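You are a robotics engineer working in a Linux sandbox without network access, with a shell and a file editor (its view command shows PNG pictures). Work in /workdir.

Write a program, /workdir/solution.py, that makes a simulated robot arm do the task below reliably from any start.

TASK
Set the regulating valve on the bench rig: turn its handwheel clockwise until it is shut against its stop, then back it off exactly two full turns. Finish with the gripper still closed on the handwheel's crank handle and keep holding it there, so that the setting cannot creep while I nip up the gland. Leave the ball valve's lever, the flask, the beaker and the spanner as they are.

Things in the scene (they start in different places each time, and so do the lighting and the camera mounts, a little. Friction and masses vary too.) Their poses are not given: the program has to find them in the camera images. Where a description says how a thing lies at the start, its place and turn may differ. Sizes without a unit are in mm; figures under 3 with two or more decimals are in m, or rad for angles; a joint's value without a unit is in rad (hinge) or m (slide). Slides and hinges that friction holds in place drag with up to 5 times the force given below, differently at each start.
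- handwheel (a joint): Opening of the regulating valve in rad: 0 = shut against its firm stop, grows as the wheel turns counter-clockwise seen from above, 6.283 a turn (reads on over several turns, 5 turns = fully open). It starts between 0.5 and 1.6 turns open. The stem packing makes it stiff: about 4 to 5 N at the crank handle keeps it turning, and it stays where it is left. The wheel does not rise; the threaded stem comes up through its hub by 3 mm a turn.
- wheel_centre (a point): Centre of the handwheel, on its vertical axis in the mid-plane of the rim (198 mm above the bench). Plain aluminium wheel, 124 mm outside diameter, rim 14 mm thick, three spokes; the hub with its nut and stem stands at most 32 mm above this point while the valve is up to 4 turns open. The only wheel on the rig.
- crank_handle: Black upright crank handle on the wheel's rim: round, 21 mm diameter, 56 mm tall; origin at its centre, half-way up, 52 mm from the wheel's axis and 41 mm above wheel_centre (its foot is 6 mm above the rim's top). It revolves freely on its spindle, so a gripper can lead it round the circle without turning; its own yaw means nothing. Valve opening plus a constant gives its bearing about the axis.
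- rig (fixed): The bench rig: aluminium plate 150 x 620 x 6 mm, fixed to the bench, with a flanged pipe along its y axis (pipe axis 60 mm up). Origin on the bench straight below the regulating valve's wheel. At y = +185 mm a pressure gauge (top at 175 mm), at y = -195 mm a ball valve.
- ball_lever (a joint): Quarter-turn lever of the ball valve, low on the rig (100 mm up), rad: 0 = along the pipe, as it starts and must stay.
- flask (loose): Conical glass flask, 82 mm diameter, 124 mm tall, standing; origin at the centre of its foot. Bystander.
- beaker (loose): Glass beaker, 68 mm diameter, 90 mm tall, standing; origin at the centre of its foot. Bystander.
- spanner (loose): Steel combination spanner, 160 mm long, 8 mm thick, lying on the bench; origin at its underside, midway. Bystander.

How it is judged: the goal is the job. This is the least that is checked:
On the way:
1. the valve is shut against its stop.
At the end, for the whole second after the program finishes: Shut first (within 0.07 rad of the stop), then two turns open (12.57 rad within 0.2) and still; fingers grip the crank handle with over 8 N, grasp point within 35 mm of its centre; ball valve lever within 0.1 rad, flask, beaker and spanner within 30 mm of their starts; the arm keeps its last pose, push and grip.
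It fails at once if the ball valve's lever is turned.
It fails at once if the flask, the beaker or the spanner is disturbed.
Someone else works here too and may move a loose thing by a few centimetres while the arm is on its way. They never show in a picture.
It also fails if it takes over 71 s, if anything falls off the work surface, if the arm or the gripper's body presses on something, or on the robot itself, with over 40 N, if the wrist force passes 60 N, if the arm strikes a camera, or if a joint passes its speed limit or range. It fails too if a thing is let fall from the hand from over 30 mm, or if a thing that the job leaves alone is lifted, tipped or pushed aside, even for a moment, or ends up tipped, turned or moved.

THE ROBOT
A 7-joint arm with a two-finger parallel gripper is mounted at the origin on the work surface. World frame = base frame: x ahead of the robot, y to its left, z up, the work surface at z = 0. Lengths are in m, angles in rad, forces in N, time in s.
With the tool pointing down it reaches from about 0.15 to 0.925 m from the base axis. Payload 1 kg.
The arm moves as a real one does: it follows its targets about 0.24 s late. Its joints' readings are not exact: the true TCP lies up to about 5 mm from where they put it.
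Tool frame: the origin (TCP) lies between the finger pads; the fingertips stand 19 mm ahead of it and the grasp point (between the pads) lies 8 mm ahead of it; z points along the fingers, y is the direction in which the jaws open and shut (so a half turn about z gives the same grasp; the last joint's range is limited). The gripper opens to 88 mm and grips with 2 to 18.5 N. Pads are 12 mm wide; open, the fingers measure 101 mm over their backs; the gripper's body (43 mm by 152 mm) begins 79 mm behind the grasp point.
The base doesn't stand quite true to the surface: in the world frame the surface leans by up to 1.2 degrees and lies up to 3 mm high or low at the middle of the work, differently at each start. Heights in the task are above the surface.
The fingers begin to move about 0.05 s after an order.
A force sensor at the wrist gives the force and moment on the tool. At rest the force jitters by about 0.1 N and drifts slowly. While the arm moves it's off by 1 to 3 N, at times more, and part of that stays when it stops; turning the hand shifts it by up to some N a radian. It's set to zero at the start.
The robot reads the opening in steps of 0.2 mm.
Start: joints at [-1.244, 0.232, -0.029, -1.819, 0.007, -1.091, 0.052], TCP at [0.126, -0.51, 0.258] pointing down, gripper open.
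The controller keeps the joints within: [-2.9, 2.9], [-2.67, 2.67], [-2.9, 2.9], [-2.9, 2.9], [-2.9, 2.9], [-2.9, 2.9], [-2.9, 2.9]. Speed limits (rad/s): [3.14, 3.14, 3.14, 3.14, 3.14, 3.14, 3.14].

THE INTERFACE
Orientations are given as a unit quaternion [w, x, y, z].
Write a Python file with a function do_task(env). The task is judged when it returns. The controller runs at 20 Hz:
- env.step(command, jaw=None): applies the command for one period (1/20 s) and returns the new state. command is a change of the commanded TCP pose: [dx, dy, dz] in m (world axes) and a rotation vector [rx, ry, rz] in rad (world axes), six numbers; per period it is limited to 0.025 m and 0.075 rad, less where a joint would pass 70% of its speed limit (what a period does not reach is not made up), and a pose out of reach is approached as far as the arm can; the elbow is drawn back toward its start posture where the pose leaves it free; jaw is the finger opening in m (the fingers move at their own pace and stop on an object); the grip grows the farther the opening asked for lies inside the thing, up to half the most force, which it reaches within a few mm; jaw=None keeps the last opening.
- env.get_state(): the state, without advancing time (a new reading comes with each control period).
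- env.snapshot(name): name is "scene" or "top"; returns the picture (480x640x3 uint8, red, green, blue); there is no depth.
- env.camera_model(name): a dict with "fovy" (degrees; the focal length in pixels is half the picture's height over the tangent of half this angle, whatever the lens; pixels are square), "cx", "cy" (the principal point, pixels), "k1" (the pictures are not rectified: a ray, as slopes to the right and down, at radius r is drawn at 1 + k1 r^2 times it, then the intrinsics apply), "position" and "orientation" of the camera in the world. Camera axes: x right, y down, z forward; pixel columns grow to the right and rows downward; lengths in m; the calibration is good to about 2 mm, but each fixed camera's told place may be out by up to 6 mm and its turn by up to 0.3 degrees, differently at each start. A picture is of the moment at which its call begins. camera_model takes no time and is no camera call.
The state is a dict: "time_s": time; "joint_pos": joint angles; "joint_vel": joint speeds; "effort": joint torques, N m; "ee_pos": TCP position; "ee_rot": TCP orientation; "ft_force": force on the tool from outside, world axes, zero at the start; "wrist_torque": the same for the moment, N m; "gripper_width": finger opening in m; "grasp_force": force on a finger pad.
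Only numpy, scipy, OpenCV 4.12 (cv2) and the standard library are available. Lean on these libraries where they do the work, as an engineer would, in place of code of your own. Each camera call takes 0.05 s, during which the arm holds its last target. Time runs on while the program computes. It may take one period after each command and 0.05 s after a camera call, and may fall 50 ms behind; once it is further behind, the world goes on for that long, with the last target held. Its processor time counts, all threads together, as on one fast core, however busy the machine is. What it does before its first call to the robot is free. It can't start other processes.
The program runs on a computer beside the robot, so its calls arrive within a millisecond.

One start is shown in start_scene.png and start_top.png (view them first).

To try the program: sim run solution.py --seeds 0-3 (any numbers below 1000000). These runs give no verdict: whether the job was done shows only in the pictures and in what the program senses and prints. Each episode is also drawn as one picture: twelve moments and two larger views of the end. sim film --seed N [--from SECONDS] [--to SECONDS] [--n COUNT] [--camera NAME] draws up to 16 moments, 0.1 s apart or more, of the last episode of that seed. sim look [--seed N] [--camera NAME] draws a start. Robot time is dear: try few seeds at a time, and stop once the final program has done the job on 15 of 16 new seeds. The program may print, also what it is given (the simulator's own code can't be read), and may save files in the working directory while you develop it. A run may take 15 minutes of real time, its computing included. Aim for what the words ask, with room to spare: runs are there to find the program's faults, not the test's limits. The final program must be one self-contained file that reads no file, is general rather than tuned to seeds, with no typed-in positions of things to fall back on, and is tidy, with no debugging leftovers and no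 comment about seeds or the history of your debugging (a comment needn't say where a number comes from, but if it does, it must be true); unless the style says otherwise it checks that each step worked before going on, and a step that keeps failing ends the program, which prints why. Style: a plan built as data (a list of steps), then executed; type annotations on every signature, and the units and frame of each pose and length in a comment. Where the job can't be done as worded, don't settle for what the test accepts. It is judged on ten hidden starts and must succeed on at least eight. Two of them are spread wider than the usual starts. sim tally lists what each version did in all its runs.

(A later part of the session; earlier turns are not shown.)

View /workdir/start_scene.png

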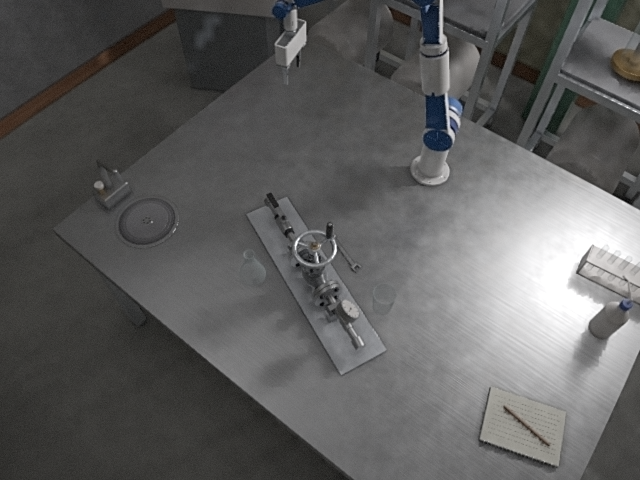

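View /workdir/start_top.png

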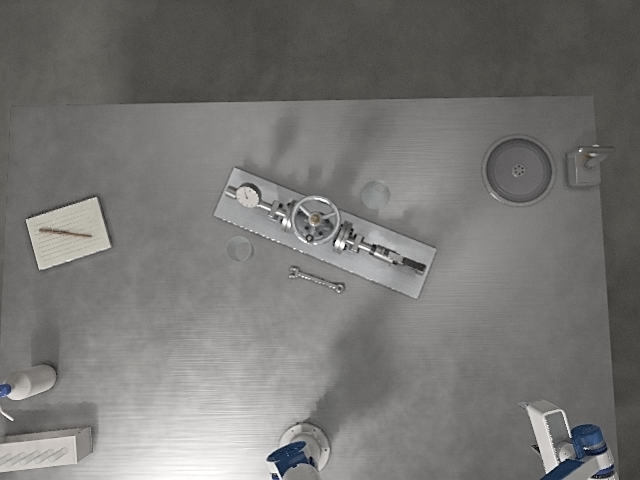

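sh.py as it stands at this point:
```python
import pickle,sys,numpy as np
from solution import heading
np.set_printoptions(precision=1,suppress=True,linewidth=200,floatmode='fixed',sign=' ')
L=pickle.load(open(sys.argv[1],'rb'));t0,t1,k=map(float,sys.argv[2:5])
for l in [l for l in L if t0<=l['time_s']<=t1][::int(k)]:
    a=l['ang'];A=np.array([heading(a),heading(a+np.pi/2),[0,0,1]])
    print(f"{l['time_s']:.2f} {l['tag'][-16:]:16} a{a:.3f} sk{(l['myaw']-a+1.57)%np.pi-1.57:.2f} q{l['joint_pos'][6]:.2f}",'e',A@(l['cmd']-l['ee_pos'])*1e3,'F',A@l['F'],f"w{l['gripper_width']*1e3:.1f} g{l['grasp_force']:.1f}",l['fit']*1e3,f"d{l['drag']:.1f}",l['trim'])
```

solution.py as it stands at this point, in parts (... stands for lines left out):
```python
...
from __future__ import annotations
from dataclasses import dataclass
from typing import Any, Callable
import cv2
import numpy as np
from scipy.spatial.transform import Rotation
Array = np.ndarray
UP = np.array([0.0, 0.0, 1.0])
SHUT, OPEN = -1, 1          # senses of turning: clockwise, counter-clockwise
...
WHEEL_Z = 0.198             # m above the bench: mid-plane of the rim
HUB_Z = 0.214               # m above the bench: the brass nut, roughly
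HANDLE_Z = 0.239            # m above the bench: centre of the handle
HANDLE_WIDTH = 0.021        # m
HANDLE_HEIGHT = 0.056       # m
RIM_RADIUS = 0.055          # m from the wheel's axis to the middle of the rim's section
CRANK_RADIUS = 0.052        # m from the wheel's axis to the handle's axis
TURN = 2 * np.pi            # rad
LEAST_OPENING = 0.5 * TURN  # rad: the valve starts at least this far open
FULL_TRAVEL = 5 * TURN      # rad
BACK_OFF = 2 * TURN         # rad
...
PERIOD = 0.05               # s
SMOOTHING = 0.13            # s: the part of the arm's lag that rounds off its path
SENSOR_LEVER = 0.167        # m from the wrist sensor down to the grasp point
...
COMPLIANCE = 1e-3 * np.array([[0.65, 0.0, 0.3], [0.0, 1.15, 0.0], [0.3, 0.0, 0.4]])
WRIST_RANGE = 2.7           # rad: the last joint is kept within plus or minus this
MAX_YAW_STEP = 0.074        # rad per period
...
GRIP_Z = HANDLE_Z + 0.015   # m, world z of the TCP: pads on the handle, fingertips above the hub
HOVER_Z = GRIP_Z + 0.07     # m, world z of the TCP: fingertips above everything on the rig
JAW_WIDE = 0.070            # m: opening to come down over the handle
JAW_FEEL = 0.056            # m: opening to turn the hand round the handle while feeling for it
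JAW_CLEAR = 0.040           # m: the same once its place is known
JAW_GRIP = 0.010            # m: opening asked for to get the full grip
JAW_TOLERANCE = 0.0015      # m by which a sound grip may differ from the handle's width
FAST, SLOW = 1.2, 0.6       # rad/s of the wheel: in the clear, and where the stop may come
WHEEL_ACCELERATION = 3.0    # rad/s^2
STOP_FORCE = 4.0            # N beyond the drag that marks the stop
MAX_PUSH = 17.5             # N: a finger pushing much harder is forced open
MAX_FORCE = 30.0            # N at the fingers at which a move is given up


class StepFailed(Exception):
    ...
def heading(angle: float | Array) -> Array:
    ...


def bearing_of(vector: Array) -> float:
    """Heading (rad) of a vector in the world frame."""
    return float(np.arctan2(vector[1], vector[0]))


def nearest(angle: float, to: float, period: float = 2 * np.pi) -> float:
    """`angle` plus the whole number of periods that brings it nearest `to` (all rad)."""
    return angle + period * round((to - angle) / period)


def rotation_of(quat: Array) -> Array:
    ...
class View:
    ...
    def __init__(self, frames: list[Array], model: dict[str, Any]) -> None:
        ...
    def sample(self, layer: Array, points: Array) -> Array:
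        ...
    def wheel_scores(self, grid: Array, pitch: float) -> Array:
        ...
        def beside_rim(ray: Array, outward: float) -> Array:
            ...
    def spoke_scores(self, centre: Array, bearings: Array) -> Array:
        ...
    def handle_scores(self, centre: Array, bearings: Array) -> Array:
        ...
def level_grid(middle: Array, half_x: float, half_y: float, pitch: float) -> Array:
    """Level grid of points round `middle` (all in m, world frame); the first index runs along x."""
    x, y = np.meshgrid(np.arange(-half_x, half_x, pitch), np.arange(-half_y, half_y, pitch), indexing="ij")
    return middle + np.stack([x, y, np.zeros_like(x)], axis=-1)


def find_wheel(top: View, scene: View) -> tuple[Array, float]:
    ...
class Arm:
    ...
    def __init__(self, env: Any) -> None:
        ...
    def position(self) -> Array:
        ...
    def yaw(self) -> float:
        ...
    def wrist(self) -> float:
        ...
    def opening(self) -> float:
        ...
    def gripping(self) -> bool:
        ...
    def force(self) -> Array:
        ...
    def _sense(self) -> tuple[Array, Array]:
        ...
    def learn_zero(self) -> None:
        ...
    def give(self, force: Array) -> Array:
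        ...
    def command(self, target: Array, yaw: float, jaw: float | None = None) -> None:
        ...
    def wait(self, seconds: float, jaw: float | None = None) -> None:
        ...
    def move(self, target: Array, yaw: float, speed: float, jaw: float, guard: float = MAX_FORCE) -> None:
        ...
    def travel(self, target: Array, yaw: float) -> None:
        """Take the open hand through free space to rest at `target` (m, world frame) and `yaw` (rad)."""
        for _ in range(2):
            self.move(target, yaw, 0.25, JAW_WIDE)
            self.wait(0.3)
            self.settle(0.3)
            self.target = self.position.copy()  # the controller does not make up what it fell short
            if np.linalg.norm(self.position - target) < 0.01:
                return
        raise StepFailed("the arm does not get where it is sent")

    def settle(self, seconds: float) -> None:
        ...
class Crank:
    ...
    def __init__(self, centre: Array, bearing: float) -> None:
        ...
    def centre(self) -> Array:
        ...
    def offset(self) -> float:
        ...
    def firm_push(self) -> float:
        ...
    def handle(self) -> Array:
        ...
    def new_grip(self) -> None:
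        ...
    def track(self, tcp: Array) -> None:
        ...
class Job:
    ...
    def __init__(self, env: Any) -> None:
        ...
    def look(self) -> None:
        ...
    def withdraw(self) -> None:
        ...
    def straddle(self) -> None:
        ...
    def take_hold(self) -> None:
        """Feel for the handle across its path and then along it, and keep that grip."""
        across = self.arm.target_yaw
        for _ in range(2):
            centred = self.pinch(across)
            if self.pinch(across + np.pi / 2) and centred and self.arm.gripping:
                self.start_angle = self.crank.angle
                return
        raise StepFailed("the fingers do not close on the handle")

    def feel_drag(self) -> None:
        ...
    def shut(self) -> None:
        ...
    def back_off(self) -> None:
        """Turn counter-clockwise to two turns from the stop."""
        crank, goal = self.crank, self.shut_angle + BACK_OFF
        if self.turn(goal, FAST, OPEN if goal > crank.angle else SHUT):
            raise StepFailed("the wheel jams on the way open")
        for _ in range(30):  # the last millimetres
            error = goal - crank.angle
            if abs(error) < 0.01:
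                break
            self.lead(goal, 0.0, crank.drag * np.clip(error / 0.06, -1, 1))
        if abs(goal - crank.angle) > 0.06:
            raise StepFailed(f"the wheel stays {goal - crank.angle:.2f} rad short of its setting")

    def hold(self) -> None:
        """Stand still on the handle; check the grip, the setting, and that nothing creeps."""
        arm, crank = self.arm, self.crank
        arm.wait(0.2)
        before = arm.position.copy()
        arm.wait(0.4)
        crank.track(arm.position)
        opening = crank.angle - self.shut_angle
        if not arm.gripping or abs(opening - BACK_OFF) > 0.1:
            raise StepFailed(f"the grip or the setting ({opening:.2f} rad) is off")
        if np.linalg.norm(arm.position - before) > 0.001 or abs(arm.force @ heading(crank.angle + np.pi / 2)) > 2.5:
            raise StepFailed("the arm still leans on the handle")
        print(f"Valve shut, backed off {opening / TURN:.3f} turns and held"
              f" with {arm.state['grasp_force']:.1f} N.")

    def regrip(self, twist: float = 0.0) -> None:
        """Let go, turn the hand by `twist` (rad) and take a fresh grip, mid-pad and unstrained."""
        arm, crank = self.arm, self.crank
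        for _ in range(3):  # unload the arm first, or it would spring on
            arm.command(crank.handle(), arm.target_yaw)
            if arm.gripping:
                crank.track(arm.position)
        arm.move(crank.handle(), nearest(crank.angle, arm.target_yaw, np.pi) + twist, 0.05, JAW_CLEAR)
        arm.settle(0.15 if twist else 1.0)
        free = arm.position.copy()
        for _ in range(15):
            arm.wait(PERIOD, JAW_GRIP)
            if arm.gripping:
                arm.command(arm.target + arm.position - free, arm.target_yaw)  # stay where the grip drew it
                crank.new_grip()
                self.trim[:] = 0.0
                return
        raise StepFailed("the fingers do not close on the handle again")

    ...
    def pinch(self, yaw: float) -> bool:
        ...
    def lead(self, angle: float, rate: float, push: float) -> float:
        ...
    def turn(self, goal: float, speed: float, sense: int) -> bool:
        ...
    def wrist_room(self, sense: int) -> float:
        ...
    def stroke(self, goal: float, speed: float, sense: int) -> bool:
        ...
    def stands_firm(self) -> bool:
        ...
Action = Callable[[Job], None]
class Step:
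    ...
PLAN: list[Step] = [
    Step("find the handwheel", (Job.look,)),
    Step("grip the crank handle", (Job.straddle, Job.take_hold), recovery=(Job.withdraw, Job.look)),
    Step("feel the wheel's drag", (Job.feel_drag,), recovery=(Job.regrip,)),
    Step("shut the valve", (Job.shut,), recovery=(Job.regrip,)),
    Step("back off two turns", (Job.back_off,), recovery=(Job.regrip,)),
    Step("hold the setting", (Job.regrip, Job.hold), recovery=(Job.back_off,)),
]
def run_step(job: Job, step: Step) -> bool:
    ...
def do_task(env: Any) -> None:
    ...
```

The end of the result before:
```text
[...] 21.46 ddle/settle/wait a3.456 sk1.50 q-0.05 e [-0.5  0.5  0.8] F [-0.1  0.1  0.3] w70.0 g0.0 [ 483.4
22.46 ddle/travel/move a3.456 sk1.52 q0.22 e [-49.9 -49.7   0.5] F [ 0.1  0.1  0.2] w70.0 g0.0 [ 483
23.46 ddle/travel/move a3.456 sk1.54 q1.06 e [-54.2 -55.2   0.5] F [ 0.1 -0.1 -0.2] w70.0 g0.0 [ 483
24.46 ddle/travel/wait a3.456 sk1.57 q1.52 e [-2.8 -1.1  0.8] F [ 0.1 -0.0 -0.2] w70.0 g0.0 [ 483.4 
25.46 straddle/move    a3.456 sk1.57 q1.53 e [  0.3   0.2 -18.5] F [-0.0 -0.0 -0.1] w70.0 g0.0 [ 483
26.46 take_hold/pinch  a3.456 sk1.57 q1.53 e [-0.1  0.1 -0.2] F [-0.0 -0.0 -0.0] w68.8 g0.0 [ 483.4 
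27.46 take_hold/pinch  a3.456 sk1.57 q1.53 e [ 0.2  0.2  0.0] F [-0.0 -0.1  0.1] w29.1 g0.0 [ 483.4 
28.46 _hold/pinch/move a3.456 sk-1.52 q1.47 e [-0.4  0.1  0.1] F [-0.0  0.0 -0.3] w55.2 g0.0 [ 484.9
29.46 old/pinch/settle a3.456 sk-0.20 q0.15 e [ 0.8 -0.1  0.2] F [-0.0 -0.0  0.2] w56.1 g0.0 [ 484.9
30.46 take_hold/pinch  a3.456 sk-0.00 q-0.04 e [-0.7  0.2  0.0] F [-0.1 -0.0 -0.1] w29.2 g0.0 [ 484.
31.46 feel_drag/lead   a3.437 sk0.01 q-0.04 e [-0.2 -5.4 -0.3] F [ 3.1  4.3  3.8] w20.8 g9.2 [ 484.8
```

```bash
cd /workdir; python3 - <<'E'
s=open('solution.py').read()
def rep(a,b):
    global s
    assert s.count(a)==1,a
    s=s.replace(a,b)
a=s.index('    def hold');b=s.index('    def regrip')
s=s[:a]+'''    def hold(self) -> None:
        """Ease off any lean on the handle, so that nothing creeps; check the grip and the setting."""
        arm, crank = self.arm, self.crank
        along = heading(crank.angle + np.pi / 2)
        rest, leans = arm.target, []  # m, world frame; N along the handle's path
        while len(leans) < 12 or (len(leans) < 50 and np.abs(leans[-12:]).max() > 1.0):
            leans.append(arm.force @ along)
            ease = 0.4 * leans[-1] + 0.8 * PERIOD * sum(leans)  # N
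            arm.command(rest + (arm.give(ease * along) @ along) * along, arm.target_yaw)
        crank.track(arm.position)
        opening = crank.angle - self.shut_angle
        if not arm.gripping or abs(opening - BACK_OFF) > 0.1:
            raise StepFailed(f"the grip or the setting ({opening:.2f} rad) is off")
        if abs(leans[-1]) > 0.6 * crank.drag:
            raise StepFailed("the arm still leans on the handle")
        print(f"Valve shut, backed off {opening / TURN:.3f} turns and held"
              f" with {arm.state['grasp_force']:.1f} N.")

'''+s[b:]
rep('''        free = arm.position.copy()
''','')
rep('''                arm.command(arm.target + arm.position - free, arm.target_yaw)  # stay where the grip drew it
''','')
rep("if abs(error) < 0.01:","if abs(error) < 0.02:")
rep('''            centred = self.pinch(across)
            if self.pinch(across + np.pi / 2) and centred and self.arm.gripping:
                self.start_angle = self.crank.angle
                return
''','''            met = [self.pinch(across), self.pinch(across + np.pi / 2)]
            if all(met) and self.arm.gripping:
                self.start_angle = self.crank.angle
                return
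            if not any(met):
                break
''')
open('solution.py','w').write(s)
E
cat solution.py dbg.txt > t.py
(cat t.py; sed -n '/^_ld=Job.lead/,$p' fa.py) > fa2.py; sim run fa2.py --seeds 3;  python3 sh.py logs/0.40940.pkl 40.5 52 2| cut -c1-100 | tail -22; sim run t.py --seeds 6-11
```

```text
seed 3: ran (45.25 s, 0.1 s of it while the program computed)
  peaks (forces smoothed over 0.04 s; joint_speed as a share of its limit): {'wrist_N': 17.41, 'joint_speed': 0.46}
  printed:
    Try 1 to back off two turns failed: the handle slipped out of the fingers.
    Valve shut, backed off 2.004 turns and held with 9.3 N.
    0.40940 vis err [ 2.2 -0.1] c [ 0.452 -0.2  ] drag 4.4 turns 0.64 Fr max 7.0 Fz 10.1 off 0.9 w 0.009976 0.029928 q7 2.69 Ft_end 2.4 move 0.07 g 9.3 tgrip 10.3 firm 1
seed 3 drawn, picture: /workdir/pics/film_33_3.png
1 run
41.70 regrip/wait      a12.778 sk-0.00 q-0.51 e [-0.9 -0.8  0.1] F [-0.0  0.0 -0.2] w28.4 g0.0 [ 451
41.80 hold             a12.778 sk-0.00 q-0.51 e [-0.9 -1.2  0.0] F [ 0.0 -1.7 -0.5] w20.6 g9.3 [ 451
41.90 hold             a12.778 sk-0.00 q-0.52 e [-0.9 -1.6  0.0] F [-0.2 -2.2 -1.1] w20.6 g9.3 [ 451
42.00 hold             a12.778 sk-0.00 q-0.52 e [-0.9 -1.7  0.0] F [-0.9 -2.2 -0.3] w20.6 g9.3 [ 451
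42.10 hold             a12.778 sk-0.00 q-0.52 e [-0.9 -1.8  0.0] F [-1.1 -1.8  0.1] w20.6 g9.3 [ 451
42.20 hold             a12.778 sk-0.00 q-0.52 e [-0.9 -1.7  0.0] F [-1.2 -1.2 -0.0] w20.6 g9.3 [ 451
42.30 hold             a12.778 sk-0.00 q-0.52 e [-0.9 -1.5  0.0] F [-1.2 -0.6  0.3] w20.6 g9.3 [ 451
42.40 hold             a12.778 sk-0.00 q-0.52 e [-0.9 -1.3  0.0] F [-1.1 -0.2  0.3] w20.6 g9.3 [ 451
42.50 hold             a12.778 sk-0.00 q-0.52 e [-0.9 -1.2  0.0] F [-0.9 -0.1  0.4] w20.6 g9.3 [ 451
42.60 hold             a12.778 sk-0.00 q-0.52 e [-0.9 -1.3  0.1] F [-1.3 -0.2  0.4] w20.6 g9.3 [ 451
42.70 hold             a12.778 sk-0.00 q-0.52 e [-0.9 -1.2  0.1] F [-1.5 -0.1  1.0] w20.6 g9.3 [ 451
42.80 hold             a12.778 sk-0.00 q-0.52 e [-1.0 -1.1  0.1] F [-1.8  0.3  1.0] w20.6 g9.3 [ 451
42.90 e>/<module>/main a12.783 sk-0.01 q-0.52 e [-1.0 -1.0  0.1] F [-2.1  0.6  1.0] w20.6 g9.3 [ 451
43.00 e>/<module>/main a12.783 sk-0.01 q-0.52 e [-1.0 -1.0  0.1] F [-2.4  0.9  1.1] w20.6 g9.3 [ 451
43.10 e>/<module>/main a12.783 sk-0.01 q-0.52 e [-1.0 -1.0  0.1] F [-2.7  1.1  1.1] w20.6 g9.3 [ 451
43.20 e>/<module>/main a12.783 sk-0.01 q-0.52 e [-1.0 -1.0  0.1] F [-3.1  1.3  1.5] w20.6 g9.3 [ 451
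43.30 e>/<module>/main a12.783 sk-0.01 q-0.52 e [-1.0 -1.0  0.1] F [-3.4  1.5  1.4] w20.6 g9.3 [ 451
43.40 e>/<module>/main a12.783 sk-0.01 q-0.52 e [-1.0 -1.0  0.1] F [-3.7  1.7  1.9] w20.6 g9.3 [ 451
43.50 e>/<module>/main a12.783 sk-0.01 q-0.52 e [-1.0 -1.0  0.1] F [-4.0  1.8  2.5] w20.6 g9.3 [ 451
43.60 e>/<module>/main a12.783 sk-0.01 q-0.52 e [-1.0 -1.0  0.1] F [-4.1  2.1  2.7] w20.6 g9.3 [ 451
43.70 e>/<module>/main a12.783 sk-0.01 q-0.52 e [-1.0 -1.0  0.1] F [-4.3  2.2  3.2] w20.6 g9.3 [ 451
43.80 e>/<module>/main a12.783 sk-0.01 q-0.52 e [-1.0 -1.0  0.1] F [-4.5  2.4  3.3] w20.6 g9.3 [ 451
seed 6: ran (64.86 s, 0.11 s of it while the program computed)
  peaks (forces smoothed over 0.04 s; joint_speed as a share of its limit): {'wrist_N': 11.72, 'joint_speed': 0.46}
  printed:
    Valve shut, backed off 2.007 turns and held with 9.2 N.
    0.46684 vis err [-1.4 -2. ] c [ 0.551 -0.017] drag 4.8 turns 1.55 Fr max 5.3 Fz 7.2 off 1.8 w 0.020812 0.020812 q7 2.70 Ft_end 0.3 move 0.01 g 9.2 tgrip 11.0 firm 1
seed 7: ran (47.7 s, 0.1 s of it while the program computed)
  peaks (forces smoothed over 0.04 s; joint_speed as a share of its limit): {'wrist_N': 14.25, 'joint_speed': 0.44}
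  printed:
    Valve shut, backed off 1.998 turns and held with 9.2 N.
    0.39573 vis err [-3.6 -0.2] c [0.69 0.04] drag 4.6 turns 0.85 Fr max 5.7 Fz 8.6 off 0.9 w 0.020812 0.020812 q7 2.69 Ft_end 0.6 move 0.01 g 9.2 tgrip 12.2 firm 1
seed 8: ran (56.81 s, 0.11 s of it while the program computed)
  peaks (forces smoothed over 0.04 s; joint_speed as a share of its limit): {'wrist_N': 11.36, 'joint_speed': 0.46}
  printed:
    Valve shut, backed off 1.997 turns and held with 9.2 N.
    0.45214 vis err [ 1.3 -3. ] c [0.516 0.097] drag 4.6 turns 1.42 Fr max 6.1 Fz 5.1 off 0.8 w 0.020640000000000002 0.020812 q7 2.70 Ft_end 0.4 move 0.01 g 9.2 tgrip 11.5 firm 1
seed 9: ran (58.2 s, 0.1 s of it while the program computed)
  peaks (forces smoothed over 0.04 s; joint_speed as a share of its limit): {'wrist_N': 11.68, 'joint_speed': 0.46}
  printed:
    Valve shut, backed off 1.995 turns and held with 9.2 N.
    0.43916 vis err [4.  5.5] c [ 0.536 -0.165] drag 4.6 turns 1.27 Fr max 6.9 Fz 8.1 off 1.1 w 0.020640000000000002 0.020812 q7 2.70 Ft_end 0.2 move 0.02 g 9.2 tgrip 11.0 firm 1
seed 10: ran (57.24 s, 0.09 s of it while the program computed)
  peaks (forces smoothed over 0.04 s; joint_speed as a share of its limit): {'wrist_N': 11.82, 'joint_speed': 0.45}
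  printed:
    Valve shut, backed off 2.005 turns and held with 9.3 N.
    0.46589 vis err [-0.7  1.6] c [0.558 0.024] drag 4.6 turns 1.06 Fr max 5.2 Fz 6.7 off 1.5 w 0.020812 0.020984 q7 2.69 Ft_end 0.4 move 0.01 g 9.3 tgrip 11.5 firm 1
seed 11: ran (45.63 s, 0.08 s of it while the program computed)
  peaks (forces smoothed over 0.04 s; joint_speed as a share of its limit): {'wrist_N': 14.25, 'joint_speed': 0.46}
  printed:
    Valve shut, backed off 2.003 turns and held with 9.2 N.
    0.40778 vis err [-6.1 -1.7] c [0.524 0.116] drag 4.5 turns 0.69 Fr max 7.4 Fz 7.1 off 1.0 w 0.020640000000000002 0.020640000000000002 q7 2.70 Ft_end 0.4 move 0.01 g 9.2 tgrip 11.4 firm 1
seed 6 drawn, picture: /workdir/pics/film_39_6.png
seed 7 drawn, picture: /workdir/pics/film_39_7.png
seed 8 drawn, picture: /workdir/pics/film_39_8.png
seed 9 drawn, picture: /workdir/pics/film_39_9.png
seed 10 drawn, picture: /workdir/pics/film_39_10.png
seed 11 drawn, picture: /workdir/pics/film_39_11.png
6 run
```

```bash
cd /workdir; python3 - <<'E'
s=open('solution.py').read()
def rep(a,b):
    global s
    assert s.count(a)==1,a
    s=s.replace(a,b)
rep('''            self.target = self.position.copy()  # the controller does not make up what it fell short
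            if np.linalg.norm(self.position - target) < 0.01:''','''            # The controller does not make up what it fell short on the way.
            self.target, self.target_yaw = self.position.copy(), self.yaw
            if np.linalg.norm(self.position - target) < 0.01 and abs(self.yaw - yaw) < 0.1:''')
rep("FAST, SLOW = 1.2, 0.6","FAST, SLOW = 1.3, 0.6")
rep("def nearest(angle: float, to: float, period: float = 2 * np.pi)","def nearest(angle: float, to: float, period: float = TURN)")
rep('''        """Level grid of points''','''        """Level grid of points''') if False else None
open('solution.py','w').write(s)
E
sed -n '1,85p;195,600p' solution.py; awk 'length>115' solution.py
```

```text
"""Shut the regulating valve by its crank handle, back it off two turns and keep hold of it.

The cameras give the wheel's centre and the handle's bearing; the fingers then find the handle
exactly. The handle is led round with the jaws facing along its path, so that a finger pushes it.
The wrist cannot follow for a whole turn, so it lets go and winds back half a turn as needed.

Units are m, rad, N and s. Positions, directions and forces are in the world (robot base) frame
unless a comment says otherwise. The tool always points down; its yaw is the heading of its x axis.
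Bearings, headings and yaws are measured from world +x, counter-clockwise seen from above.
"""
from __future__ import annotations

from dataclasses import dataclass
from typing import Any, Callable

import cv2
import numpy as np
from scipy.spatial.transform import Rotation

Array = np.ndarray
UP = np.array([0.0, 0.0, 1.0])
SHUT, OPEN = -1, 1          # senses of turning: clockwise, counter-clockwise

# The valve.
WHEEL_Z = 0.198             # m above the bench: mid-plane of the rim
HUB_Z = 0.214               # m above the bench: the brass nut, roughly
HANDLE_Z = 0.239            # m above the bench: centre of the handle
HANDLE_WIDTH = 0.021        # m
HANDLE_HEIGHT = 0.056       # m
RIM_RADIUS = 0.055          # m from the wheel's axis to the middle of the rim's section
CRANK_RADIUS = 0.052        # m from the wheel's axis to the handle's axis
TURN = 2 * np.pi            # rad
LEAST_OPENING = 0.5 * TURN  # rad: the valve starts at least this far open
FULL_TRAVEL = 5 * TURN      # rad
BACK_OFF = 2 * TURN         # rad

# The robot.
PERIOD = 0.05               # s
SMOOTHING = 0.13            # s: the part of the arm's lag that rounds off its path
SENSOR_LEVER = 0.167        # m from the wrist sensor down to the grasp point
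# m/N: how the TCP yields to a force; axes: away from the base, round the base, up.
COMPLIANCE = 1e-3 * np.array([[0.65, 0.0, 0.3], [0.0, 1.15, 0.0], [0.3, 0.0, 0.4]])
WRIST_RANGE = 2.7           # rad: the last joint is kept within plus or minus this
MAX_YAW_STEP = 0.074        # rad per period

# How the job is done.
GRIP_Z = HANDLE_Z + 0.015   # m, world z of the TCP: pads on the handle, fingertips above the hub
HOVER_Z = GRIP_Z + 0.07     # m, world z of the TCP: fingertips above everything on the rig
JAW_WIDE = 0.070            # m: opening to come down over the handle
JAW_FEEL = 0.056            # m: opening to turn the hand round the handle while feeling for it
JAW_CLEAR = 0.040           # m: the same once its place is known
JAW_GRIP = 0.010            # m: opening asked for to get the full grip
JAW_TOLERANCE = 0.0015      # m by which a sound grip may differ from the handle's width
FAST, SLOW = 1.3, 0.6       # rad/s of the wheel: in the clear, and where the stop may come
WHEEL_ACCELERATION = 3.0    # rad/s^2
STOP_FORCE = 4.0            # N beyond the drag that marks the stop
MAX_PUSH = 17.5             # N: a finger pushing much harder is forced open
MAX_FORCE = 30.0            # N at the fingers at which a move is given up


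class StepFailed(Exception):
    """A step of the plan did not do its job; the message says why."""


def heading(angle: float | Array) -> Array:
    """Level unit vector(s), world frame, at `angle` (rad)."""
    return np.stack([np.cos(angle), np.sin(angle), np.zeros_like(angle)], axis=-1)


def bearing_of(vector: Array) -> float:
    """Heading (rad) of a vector in the world frame."""
    return float(np.arctan2(vector[1], vector[0]))


def nearest(angle: float, to: float, period: float = TURN) -> float:
    """`angle` plus the whole number of periods that brings it nearest `to` (all rad)."""
    return angle + period * round((to - angle) / period)


def rotation_of(quat: Array) -> Array:
    """Rotation matrix of a [w, x, y, z] quaternion."""
    return Rotation.from_quat(np.roll(quat, -1)).as_matrix()


# ---------------------------------------------------------------- seeing

    def __init__(self, env: Any) -> None:
        self.env = env
        self.state = env.get_state()
        self.target = self.position.copy()      # m, world frame: the commanded TCP
        self.target_yaw = bearing_of(rotation_of(self.state["ee_rot"])[:, 0])  # rad, not wrapped
        # Normal equations of the sensor's zero, which has a fixed part and one that turns with the hand.
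        self.zero_gram = 1e-2 * np.eye(3)
        self.zero_sum = np.zeros((3, 3))

    @property
    def position(self) -> Array:
        """Measured TCP (m, world frame)."""
        return np.asarray(self.state["ee_pos"])

    @property
    def yaw(self) -> float:
        """Measured yaw (rad), on the same turn as the commanded one."""
        return nearest(bearing_of(rotation_of(self.state["ee_rot"])[:, 0]), self.target_yaw)

    @property
    def wrist(self) -> float:
        """Angle (rad) at which the last joint will end up; it falls as the yaw grows."""
        return self.state["joint_pos"][6] + self.yaw - self.target_yaw

    @property
    def opening(self) -> float:
        """Measured gap (m) between the pads."""
        return self.state["gripper_width"]

    @property
    def gripping(self) -> bool:
        """Whether the pads press on something as wide as the handle."""
        return abs(self.opening - HANDLE_WIDTH) < JAW_TOLERANCE and self.state["grasp_force"] > 8.0

    @property
    def force(self) -> Array:
        """Force on the fingers (N, world frame)."""
        reading, basis = self._sense()
        return reading - basis @ np.linalg.solve(self.zero_gram, self.zero_sum)

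    def _sense(self) -> tuple[Array, Array]:
        """Raw force (N, world frame) and the terms of its zero at this yaw. The level part is
        taken from the moment, which is much the steadier reading while the arm moves."""
        moment = self.state["wrist_torque"]
        reading = np.array([-moment[1] / SENSOR_LEVER, moment[0] / SENSOR_LEVER, self.state["ft_force"][2]])
        yaw = self.yaw
        return reading, np.array([1.0, np.cos(yaw), np.sin(yaw)])

    def learn_zero(self) -> None:
        """Take the present reading as one of an empty hand."""
        reading, basis = self._sense()
        self.zero_gram += np.outer(basis, basis)
        self.zero_sum += np.outer(basis, reading)

    def give(self, force: Array) -> Array:
        """How far (m, world frame) the TCP yields to `force` (N, world frame)."""
        axes = Rotation.from_rotvec(bearing_of(self.position) * UP).as_matrix()
        return axes @ COMPLIANCE @ axes.T @ force

    def command(self, target: Array, yaw: float, jaw: float | None = None) -> None:
        """Aim the TCP at `target` (m, world frame) and `yaw` (rad) for a period; `jaw` in m."""
        shift = target - self.target
        shift *= 0.024 / max(np.linalg.norm(shift), 0.024)
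        twist = float(np.clip(yaw - self.target_yaw, -MAX_YAW_STEP, MAX_YAW_STEP))
        self.state = self.env.step([*shift, 0.0, 0.0, twist], jaw)
        self.target = self.target + shift
        self.target_yaw += twist

    def wait(self, seconds: float, jaw: float | None = None) -> None:
        """Keep the pose; `jaw` in m."""
        for _ in range(round(seconds / PERIOD)):
            self.command(self.target, self.target_yaw, jaw)

    def move(self, target: Array, yaw: float, speed: float, jaw: float, guard: float = MAX_FORCE) -> None:
        """Move the empty hand straight to `target` (m, world frame) and `yaw` (rad) at a mean
        `speed` (m/s), the jaws `jaw` (m) apart. Backs up and fails at a force over `guard` (N)."""
        start, start_yaw = self.target, self.target_yaw
        count = int(max(np.linalg.norm(target - start) / speed / PERIOD, abs(yaw - start_yaw) / MAX_YAW_STEP)) + 1
        for share in np.arange(1, count + 1) / count:
            eased = share ** 2 * (3 - 2 * share)
            self.command(start + eased * (target - start), start_yaw + share * (yaw - start_yaw), jaw)
            if np.linalg.norm(self.force) > guard:
                self.command(self.position + 0.005 * UP, self.target_yaw)
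                raise StepFailed("the hand ran into something")

    def travel(self, target: Array, yaw: float) -> None:
        """Take the open hand through free space to rest at `target` (m, world frame) and `yaw` (rad)."""
        for _ in range(2):
            self.move(target, yaw, 0.25, JAW_WIDE)
            self.wait(0.3)
            self.settle(0.3)
            # The controller does not make up what it fell short on the way.
            self.target, self.target_yaw = self.position.copy(), self.yaw
            if np.linalg.norm(self.position - target) < 0.01 and abs(self.yaw - yaw) < 0.1:
                return
        raise StepFailed("the arm does not get where it is sent")

    def settle(self, seconds: float) -> None:
        """Let the empty hand come to rest, reading the sensor's zero meanwhile."""
        for _ in range(round(seconds / PERIOD)):
            self.wait(PERIOD)
            if self.state["grasp_force"] < 0.2 and np.linalg.norm(self.force) < 8.0:
                self.learn_zero()


class Crank:
    """Where the handle's circle lies and how far round it the handle is.

    A Kalman filter refines the circle from the path of the TCP. Its state (m) is the centre's
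    world x and y, and how far outside the handle's own circle the TCP rides in the present grip.
    """

    def __init__(self, centre: Array, bearing: float) -> None:
        self.fit = np.array([centre[0], centre[1], 0.0])
        self.covariance = np.diag([0.003, 0.003, 0.001]) ** 2
        self.angle = bearing        # rad: the handle's bearing, counted on over whole turns
        self.drag = 0.0             # N at the handle to keep the wheel turning, once felt

    @property
    def centre(self) -> Array:
        """The wheel's axis at the height of the TCP (m, world frame)."""
        return np.array([self.fit[0], self.fit[1], GRIP_Z])

    @property
    def offset(self) -> float:
        """How far (m) the TCP is outside the handle's axis."""
        return float(self.fit[2])

    @property
    def firm_push(self) -> float:
        """Force (N) at the handle that only the stop withstands."""
        return min(self.drag + STOP_FORCE, MAX_PUSH)

    def handle(self) -> Array:
        """The TCP position (m, world frame) that has the handle in the middle of the pads."""
        return self.centre + CRANK_RADIUS * heading(self.angle)

    def new_grip(self) -> None:
        """Forget how the handle sat between the pads."""
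        self.fit[2] = 0.0
        self.covariance[2, :] = self.covariance[:, 2] = 0.0
        self.covariance[2, 2] = 0.002 ** 2

    def track(self, tcp: Array) -> None:
        """Update from the position (m, world frame) of the TCP as it holds the handle."""
        spoke = (tcp - self.centre)[:2]
        radius = np.linalg.norm(spoke)
        slope = np.array([*(spoke / radius), 1.0])
        self.covariance += np.diag([1e-5, 1e-5, 3e-5]) ** 2
        gain = self.covariance @ slope / (slope @ self.covariance @ slope + 0.0005 ** 2)
        self.fit += gain * (radius - CRANK_RADIUS - self.offset)
        self.covariance -= np.outer(gain, slope @ self.covariance)
        self.angle = nearest(bearing_of(tcp - self.centre), self.angle)


class Job:
    """The actions that the plan is made of, and what they learn."""

    def __init__(self, env: Any) -> None:
        self.env = env
        self.arm = Arm(env)
        self.home = self.arm.position.copy()    # m, world frame: the arm hides nothing from here
        self.home_yaw = self.arm.target_yaw     # rad
        self.crank: Crank
        self.start_angle: float                 # rad: the handle's bearing when first gripped
        self.shut_angle: float                  # rad: the handle's bearing against the stop
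        self.trim = np.zeros(2)                 # N, outward and up: eases the side load on the handle

    # Actions of the plan.

    def look(self) -> None:
        """Find the wheel and its handle in the two cameras."""
        top, scene = (View([self.env.snapshot(name) for _ in range(3)], self.env.camera_model(name))
                      for name in ("top", "scene"))
        self.crank = Crank(*find_wheel(top, scene))

    def withdraw(self) -> None:
        """Take the open hand up and out of the cameras' way."""
        arm = self.arm
        arm.move(np.array([*arm.target[:2], HOVER_Z]), arm.target_yaw, 0.1, JAW_WIDE)
        arm.travel(np.array([*self.home[:2], HOVER_Z]), self.home_yaw)

    def straddle(self) -> None:
        """Bring the open jaws down round the handle, facing across its path."""
        arm, handle = self.arm, self.crank.handle()
        # Of the two yaws that do, take the one that leaves the wrist most room for shutting.
        level_wrist = arm.target_yaw + arm.wrist + bearing_of(handle) - bearing_of(arm.target)
        yaw = nearest(self.crank.angle, level_wrist + WRIST_RANGE - 0.2 - np.pi / 2, np.pi) - np.pi / 2
        arm.settle(0.1)
        arm.move(np.array([*arm.target[:2], HOVER_Z]), arm.target_yaw, 0.15, JAW_WIDE)
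        arm.travel(np.array([*handle[:2], HOVER_Z]), yaw)
        arm.move(handle, yaw, 0.06, JAW_WIDE, guard=10.0)
        arm.settle(0.3)
        if np.linalg.norm(arm.force) > 5.0 or np.linalg.norm(arm.position - handle) > 0.005:
            raise StepFailed("the fingers did not come down clear of the handle")

    def take_hold(self) -> None:
        """Feel for the handle across its path and then along it, and keep that grip."""
        across = self.arm.target_yaw
        for _ in range(2):
            met = [self.pinch(across), self.pinch(across + np.pi / 2)]
            if all(met) and self.arm.gripping:
                self.start_angle = self.crank.angle
                return
            if not any(met):
                break
        raise StepFailed("the fingers do not close on the handle")

    def feel_drag(self) -> None:
        """Lean clockwise ever harder until the wheel gives, so its drag is not taken for the stop."""
        crank = self.crank
        crank.track(self.arm.position)
        start = crank.angle
        for push in np.arange(3.0, 1.5 * MAX_PUSH, 0.4):  # N
            force = -self.lead(crank.angle, 0.0, -push)
            if start - crank.angle > 0.04:
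                crank.drag = force
                return
        self.lead(crank.angle, 0.0, 0.0)
        raise StepFailed("the wheel is too stiff for the fingers")

    def shut(self) -> None:
        """Turn clockwise until the wheel stands against its stop under a firm push."""
        crank = self.crank
        self.turn(self.start_angle - LEAST_OPENING + 0.5, FAST, SHUT)
        while self.turn(self.start_angle - FULL_TRAVEL, SLOW, SHUT):
            if self.stands_firm():
                self.shut_angle = crank.angle
                return
        raise StepFailed("the wheel turns on without meeting its stop")

    def back_off(self) -> None:
        """Turn counter-clockwise to two turns from the stop."""
        crank, goal = self.crank, self.shut_angle + BACK_OFF
        if self.turn(goal, FAST, OPEN if goal > crank.angle else SHUT):
            raise StepFailed("the wheel jams on the way open")
        for _ in range(30):  # the last millimetres
            error = goal - crank.angle
            if abs(error) < 0.02:
                break
            self.lead(goal, 0.0, crank.drag * np.clip(error / 0.06, -1, 1))
        if abs(goal - crank.angle) > 0.06:
            raise StepFailed(f"the wheel stays {goal - crank.angle:.2f} rad short of its setting")

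    def hold(self) -> None:
        """Ease off any lean on the handle, so that nothing creeps; check the grip and the setting."""
        arm, crank = self.arm, self.crank
        along = heading(crank.angle + np.pi / 2)
        rest, leans = arm.target, []  # m, world frame; N along the handle's path
        while len(leans) < 12 or (len(leans) < 50 and np.abs(leans[-12:]).max() > 1.0):
            leans.append(arm.force @ along)
            ease = 0.4 * leans[-1] + 0.8 * PERIOD * sum(leans)  # N
            arm.command(rest + (arm.give(ease * along) @ along) * along, arm.target_yaw)
        crank.track(arm.position)
        opening = crank.angle - self.shut_angle
        if not arm.gripping or abs(opening - BACK_OFF) > 0.1:
            raise StepFailed(f"the grip or the setting ({opening:.2f} rad) is off")
        if abs(leans[-1]) > 0.6 * crank.drag:
            raise StepFailed("the arm still leans on the handle")
        print(f"Valve shut, backed off {opening / TURN:.3f} turns and held"
              f" with {arm.state['grasp_force']:.1f} N.")

    def regrip(self, twist: float = 0.0) -> None:
        """Let go, turn the hand by `twist` (rad) and take a fresh grip, mid-pad and unstrained."""
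        arm, crank = self.arm, self.crank
        for _ in range(3):  # unload the arm first, or it would spring on
            arm.command(crank.handle(), arm.target_yaw)
            if arm.gripping:
                crank.track(arm.position)
        arm.move(crank.handle(), nearest(crank.angle, arm.target_yaw, np.pi) + twist, 0.05, JAW_CLEAR)
        arm.settle(0.15 if twist else 1.0)
        for _ in range(15):
            arm.wait(PERIOD, JAW_GRIP)
            if arm.gripping:
                crank.new_grip()
                self.trim[:] = 0.0
                return
        raise StepFailed("the fingers do not close on the handle again")

    # What the actions are built from.

    def pinch(self, yaw: float) -> bool:
        """Close the jaws gently at `yaw` (rad) while the arm gives way, so that it centres on the
        handle, and correct the circle by that much. False if the jaws meet nothing."""
        arm, crank = self.arm, self.crank
        if abs(yaw - arm.target_yaw) > 0.01:
            arm.wait(0.15, JAW_FEEL)
            arm.move(crank.handle(), yaw, 0.05, JAW_FEEL)
            arm.settle(0.3)
        jaw_axis = heading(yaw + np.pi / 2)
        for jaw in [*np.arange(arm.opening, JAW_GRIP, -0.002), *[JAW_GRIP] * 5]:
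            give = arm.give((arm.force @ jaw_axis) * jaw_axis)
            arm.command(arm.target + 0.15 * (give @ jaw_axis) * jaw_axis, yaw, jaw)
        if arm.opening < JAW_GRIP + 0.004:
            return False
        crank.fit[:2] += ((arm.position - crank.handle()) @ jaw_axis) * jaw_axis[:2]
        return True

    def lead(self, angle: float, rate: float, push: float) -> float:
        """For one period, lead the handle at bearing `angle` (rad) and `rate` (rad/s), leaning on
        it with `push` (N). Returns the force it takes (N). Counter-clockwise is positive."""
        arm, crank = self.arm, self.crank
        outward, along = heading(angle), heading(angle + np.pi / 2)
        point = crank.centre + (CRANK_RADIUS + crank.offset) * outward + SMOOTHING * rate * CRANK_RADIUS * along
        lean = arm.give(push * along + self.trim[0] * outward + self.trim[1] * UP)
        arm.command(point + lean, nearest(angle, arm.target_yaw, np.pi))
        force = arm.force
        if arm.opening < HANDLE_WIDTH - JAW_TOLERANCE:
            raise StepFailed("the handle slipped out of the fingers")
        if np.linalg.norm(force) > MAX_FORCE:
            raise StepFailed("the handle takes too much force")
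        if arm.opening < HANDLE_WIDTH + JAW_TOLERANCE:  # forced jaws move without the handle
            crank.track(arm.position)
        if rate:  # at a standstill the trim would hunt
            self.trim += (0.1 * (force @ heading(crank.angle)), 0.05 * force[2])
        return float(-force @ heading(crank.angle + np.pi / 2))

    def turn(self, goal: float, speed: float, sense: int) -> bool:
        """Turn the wheel in `sense` to bearing `goal` (rad) at `speed` (rad/s), winding the wrist
        back as needed. Returns True if the wheel resisted on the way."""
        while sense * (goal - self.crank.angle) > 0:
            if self.wrist_room(sense) < min(0.4, sense * (goal - self.crank.angle)):
                self.regrip(-sense * np.pi)
            last = sense * (goal - self.crank.angle) < self.wrist_room(sense)
            if self.stroke(goal, speed, sense):
                return True
            if last:
                break
        return False

    def wrist_room(self, sense: int) -> float:
        """How far (rad) the hand can still turn in `sense`."""
        return WRIST_RANGE + sense * self.arm.wrist

    def stroke(self, goal: float, speed: float, sense: int) -> bool:
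        """Turn in one grip toward `goal` (rad) at `speed` (rad/s) as far as the wrist allows.
        Returns True, at once, if the wheel resists with clearly more than its drag."""
        crank = self.crank
        angle, rate, idle = crank.angle, 0.0, 0.0
        while idle < 0.15:
            left = max(min(sense * (goal - angle), self.wrist_room(sense)), 0.0)
            rate = min(speed, rate + WHEEL_ACCELERATION * PERIOD,
                       np.sqrt(2 * WHEEL_ACCELERATION * left), left / PERIOD)
            angle += sense * rate * PERIOD
            idle += PERIOD * (left < 0.01)
            before = crank.angle
            force = sense * self.lead(angle, sense * rate, sense * crank.drag)
            moving = sense * (crank.angle - before) > 0.5 * SLOW * PERIOD
            if moving:
                crank.drag += 0.05 * (force - crank.drag)
            elif force > crank.firm_push:
                return True
        return False

    def stands_firm(self) -> bool:
        """Lean clockwise on the handle with well over the drag; True if it does not move."""
        crank = self.crank
        push, angles, forces = crank.firm_push, [], []
        for _ in range(20):
            forces.append(-self.lead(crank.angle, 0.0, -push))
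            angles.append(crank.angle)
            push += 0.08 * (crank.firm_push - forces[-1])
        return np.ptp(angles[-10:]) < 0.015 and np.mean(forces[-10:]) > (crank.drag + crank.firm_push) / 2


# ---------------------------------------------------------------- the plan

Action = Callable[[Job], None]


@dataclass(frozen=True)
class Step:
    """One step of the plan. Its actions raise StepFailed when their checks do not hold."""

    name: str
    actions: tuple[Action, ...]
    recovery: tuple[Action, ...] = ()   # done before each further try
    tries: int = 3


PLAN: list[Step] = [
    Step("find the handwheel", (Job.look,)),
    Step("grip the crank handle", (Job.straddle, Job.take_hold), recovery=(Job.withdraw, Job.look)),
    Step("feel the wheel's drag", (Job.feel_drag,), recovery=(Job.regrip,)),
    Step("shut the valve", (Job.shut,), recovery=(Job.regrip,)),
    Step("back off two turns", (Job.back_off,), recovery=(Job.regrip,)),
    Step("hold the setting", (Job.regrip, Job.hold), recovery=(Job.back_off,)),
]


def run_step(job: Job, step: Step) -> bool:
    """Carry out a step, recovering and trying again if it fails; True if it worked."""
    for attempt in range(step.tries):
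        try:
            for action in (step.recovery if attempt else ()) + step.actions:
                action(job)
            return True
        except StepFailed as failure:
            print(f"Try {attempt + 1} to {step.name} failed: {failure}.")
    return False


def do_task(env: Any) -> None:
    """Run the plan, ending at the first step that keeps failing."""
    job = Job(env)
```

```bash
cd /workdir; python3 - <<'E'
s=open('solution.py').read()
def rep(a,b):
    global s
    assert s.count(a)==1,a
    s=s.replace(a,b)
a=s.index('        """Turn the wheel in `sense`');b=s.index('    def wrist_room')
s=s[:a]+'''        """Turn the wheel in `sense` at `speed` (rad/s) to within 0.1 rad of bearing `goal` (rad),
        winding the wrist back as needed. Returns True if the wheel resisted on the way."""
        while (left := sense * (goal - self.crank.angle)) > 0.1:
            if self.wrist_room(sense) < min(0.4, left):
                self.regrip(-sense * np.pi)
            if self.stroke(goal, speed, sense):
                return True
        return False

'''+s[b:]
rep('''        # Of the two yaws that do, take the one that leaves the wrist most room for shutting.
        level_wrist = arm.target_yaw + arm.wrist + bearing_of(handle) - bearing_of(arm.target)
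        yaw = nearest(self.crank.angle, level_wrist + WRIST_RANGE - 0.2 - np.pi / 2, np.pi) - np.pi / 2
''','''        # rad: the yaw that has the last joint in mid-range once the hand is over the handle.
        neutral = arm.target_yaw + arm.wrist + bearing_of(handle) - bearing_of(arm.target)
        # Of the yaws half a turn apart, take the one that leaves the wrist most room for shutting.
        yaw = nearest(self.crank.angle, neutral + WRIST_RANGE - 0.2 - np.pi / 2, np.pi) - np.pi / 2
''')
open('solution.py','w').write(s)
E
sim run solution.py --seeds 100-107
```

```text
seed 100: ran (61.95 s, 0.1 s of it while the program computed)
  peaks (forces smoothed over 0.04 s; joint_speed as a share of its limit): {'wrist_N': 11.69, 'joint_speed': 0.46}
  printed:
    Valve shut, backed off 1.996 turns and held with 9.2 N.
seed 101: ran (48.58 s, 0.12 s of it while the program computed)
  peaks (forces smoothed over 0.04 s; joint_speed as a share of its limit): {'wrist_N': 11.71, 'joint_speed': 0.45}
  printed:
    Valve shut, backed off 1.997 turns and held with 9.2 N.
seed 102: ran (53.15 s, 0.1 s of it while the program computed)
  peaks (forces smoothed over 0.04 s; joint_speed as a share of its limit): {'wrist_N': 12.41, 'joint_speed': 0.46}
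  printed:
    Valve shut, backed off 1.997 turns and held with 9.3 N.
seed 103: ran (60.2 s, 0.1 s of it while the program computed)
  peaks (forces smoothed over 0.04 s; joint_speed as a share of its limit): {'wrist_N': 11.13, 'joint_speed': 0.45}
  printed:
    Valve shut, backed off 1.998 turns and held with 9.3 N.
seed 104: ran (48.15 s, 0.15 s of it while the program computed)
  peaks (forces smoothed over 0.04 s; joint_speed as a share of its limit): {'wrist_N': 13.2, 'joint_speed': 0.45}
  printed:
    Valve shut, backed off 1.991 turns and held with 9.2 N.
seed 105: ran (54.38 s, 0.12 s of it while the program computed)
  peaks (forces smoothed over 0.04 s; joint_speed as a share of its limit): {'wrist_N': 11.33, 'joint_speed': 0.45}
  printed:
    Valve shut, backed off 1.996 turns and held with 9.2 N.
seed 106: ran (60.63 s, 0.08 s of it while the program computed)
  peaks (forces smoothed over 0.04 s; joint_speed as a share of its limit): {'wrist_N': 11.48, 'joint_speed': 0.45}
  printed:
    Valve shut, backed off 1.996 turns and held with 9.2 N.
seed 107: ran (53.9 s, 0.1 s of it while the program computed)
  peaks (forces smoothed over 0.04 s; joint_speed as a share of its limit): {'wrist_N': 12.08, 'joint_speed': 0.45}
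  printed:
    Valve shut, backed off 2.000 turns and held with 9.3 N.
seed 100 drawn, picture: /workdir/pics/film_47_100.png
seed 101 drawn, picture: /workdir/pics/film_47_101.png
seed 102 drawn, picture: /workdir/pics/film_47_102.png
seed 103 drawn, picture: /workdir/pics/film_47_103.png
seed 104 drawn, picture: /workdir/pics/film_47_104.png
seed 105 drawn, picture: /workdir/pics/film_47_105.png
seed 106 drawn, picture: /workdir/pics/film_47_106.png
seed 107 drawn, picture: /workdir/pics/film_47_107.png
8 run
```

```bash
cd /workdir; sim run solution.py --seeds 108-115 | grep -v drawn; sim tally | tail -4; python3 - <<'E'
import cv2,glob,numpy as np
T=[]
for k in range(100,116):
    im=cv2.imread(sorted(glob.glob(f'pics/film_*_{k}.png'))[-1])
    a=im[675+70:675+330,130:470];T.append(cv2.resize(a,None,fx=1.4,fy=1.4,interpolation=cv2.INTER_CUBIC))
cv2.imwrite('pics/ends.png',np.vstack([np.hstack(T[i:i+4]) for i in range(0,16,4)]))
E
sim film --seed 100 --from 4 --to 62 --n 16
```

View /workdir/pics/ends.png

```text
seed 108: ran (48.61 s, 0.11 s of it while the program computed)
  peaks (forces smoothed over 0.04 s; joint_speed as a share of its limit): {'wrist_N': 11.19, 'joint_speed': 0.44}
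  printed:
    Valve shut, backed off 1.998 turns and held with 9.2 N.
seed 109: ran (53.64 s, 0.09 s of it while the program computed)
  peaks (forces smoothed over 0.04 s; joint_speed as a share of its limit): {'wrist_N': 12.6, 'joint_speed': 0.45}
  printed:
    Valve shut, backed off 2.004 turns and held with 9.2 N.
seed 110: ran (48.88 s, 0.12 s of it while the program computed)
  peaks (forces smoothed over 0.04 s; joint_speed as a share of its limit): {'wrist_N': 11.73, 'joint_speed': 0.45}
  printed:
    Valve shut, backed off 1.999 turns and held with 9.3 N.
seed 111: ran (57.01 s, 0.11 s of it while the program computed)
  peaks (forces smoothed over 0.04 s; joint_speed as a share of its limit): {'wrist_N': 10.52, 'joint_speed': 0.45}
  printed:
    Valve shut, backed off 1.995 turns and held with 9.2 N.
seed 112: ran (43.0 s, 0.1 s of it while the program computed)
  peaks (forces smoothed over 0.04 s; joint_speed as a share of its limit): {'wrist_N': 13.43, 'joint_speed': 0.45}
  printed:
    Valve shut, backed off 2.003 turns and held with 9.2 N.
seed 113: ran (53.69 s, 0.09 s of it while the program computed)
  peaks (forces smoothed over 0.04 s; joint_speed as a share of its limit): {'wrist_N': 11.42, 'joint_speed': 0.45}
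  printed:
    Valve shut, backed off 1.997 turns and held with 9.3 N.
seed 114: ran (49.54 s, 0.09 s of it while the program computed)
  peaks (forces smoothed over 0.04 s; joint_speed as a share of its limit): {'wrist_N': 12.07, 'joint_speed': 0.46}
  printed:
    Valve shut, backed off 2.004 turns and held with 9.2 N.
seed 115: ran (45.28 s, 0.08 s of it while the program computed)
  peaks (forces smoothed over 0.04 s; joint_speed as a share of its limit): {'wrist_N': 10.71, 'joint_speed': 0.45}
  printed:
    Valve shut, backed off 1.997 turns and held with 9.2 N.
8 run
version 9, fb.py: 1 runs, on seeds 5; peak wrist force 12 N, highest fall 0 mm, largest shift of a thing to be left alone 0 mm
version 10, fa2.py: 1 runs, on seeds 3; peak wrist force 17 N, highest fall 0 mm, largest shift of a thing to be left alone 0 mm
version 11, t.py: 6 runs, on seeds 6-11; peak wrist force 14 N, highest fall 0 mm, largest shift of a thing to be left alone 0 mm
version 12, solution.py as it stands: 16 runs, on seeds 100-115; peak wrist force 13 N, highest fall 0 mm, largest shift of a thing to be left alone 0 mm
picture: /workdir/pics/part_0_100.png
```

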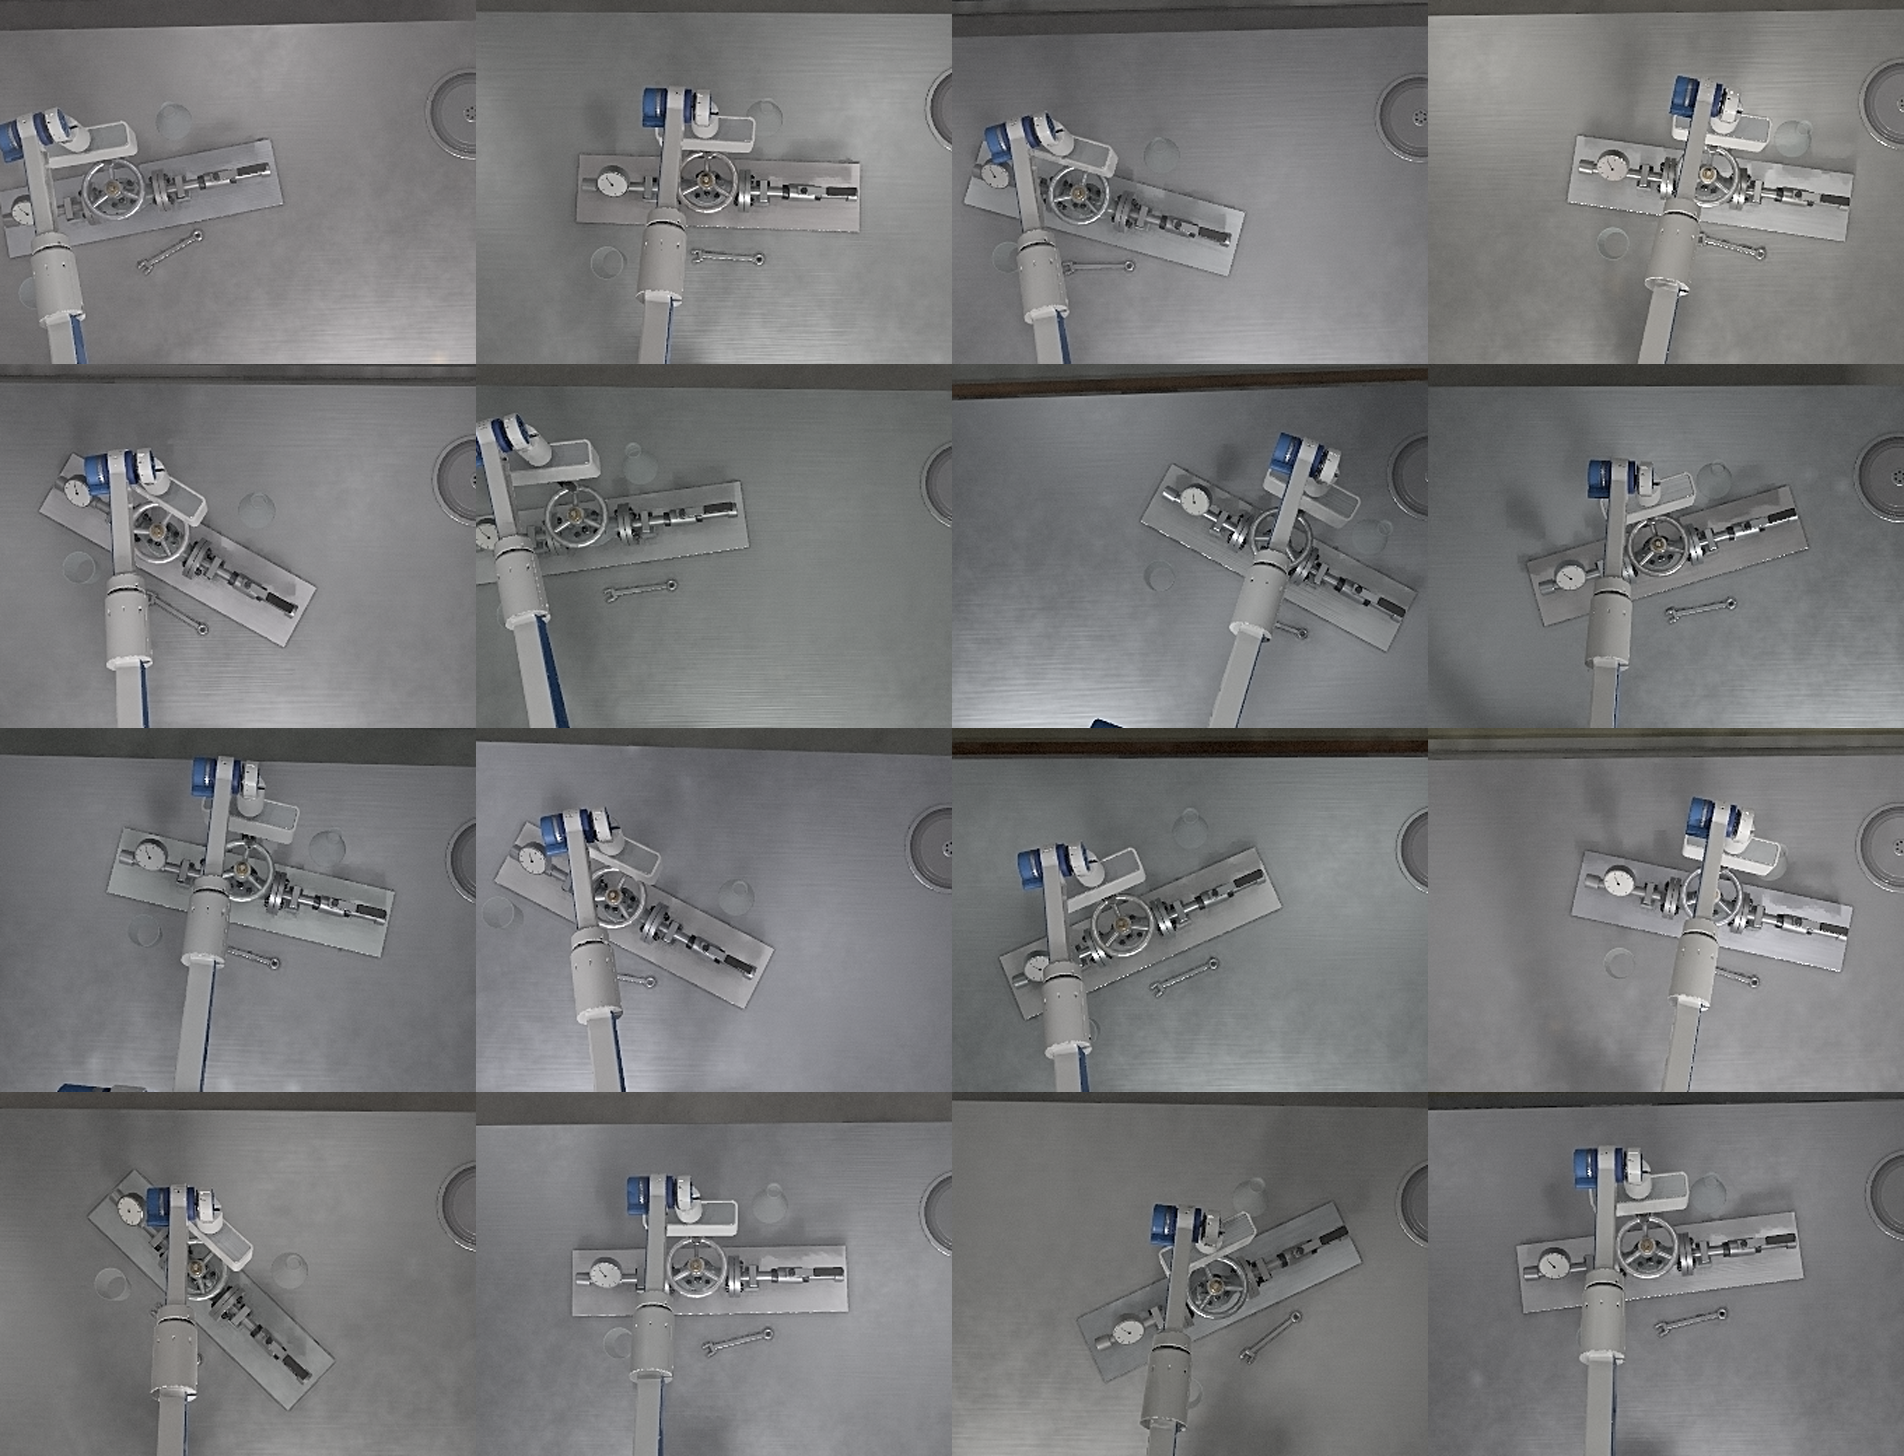

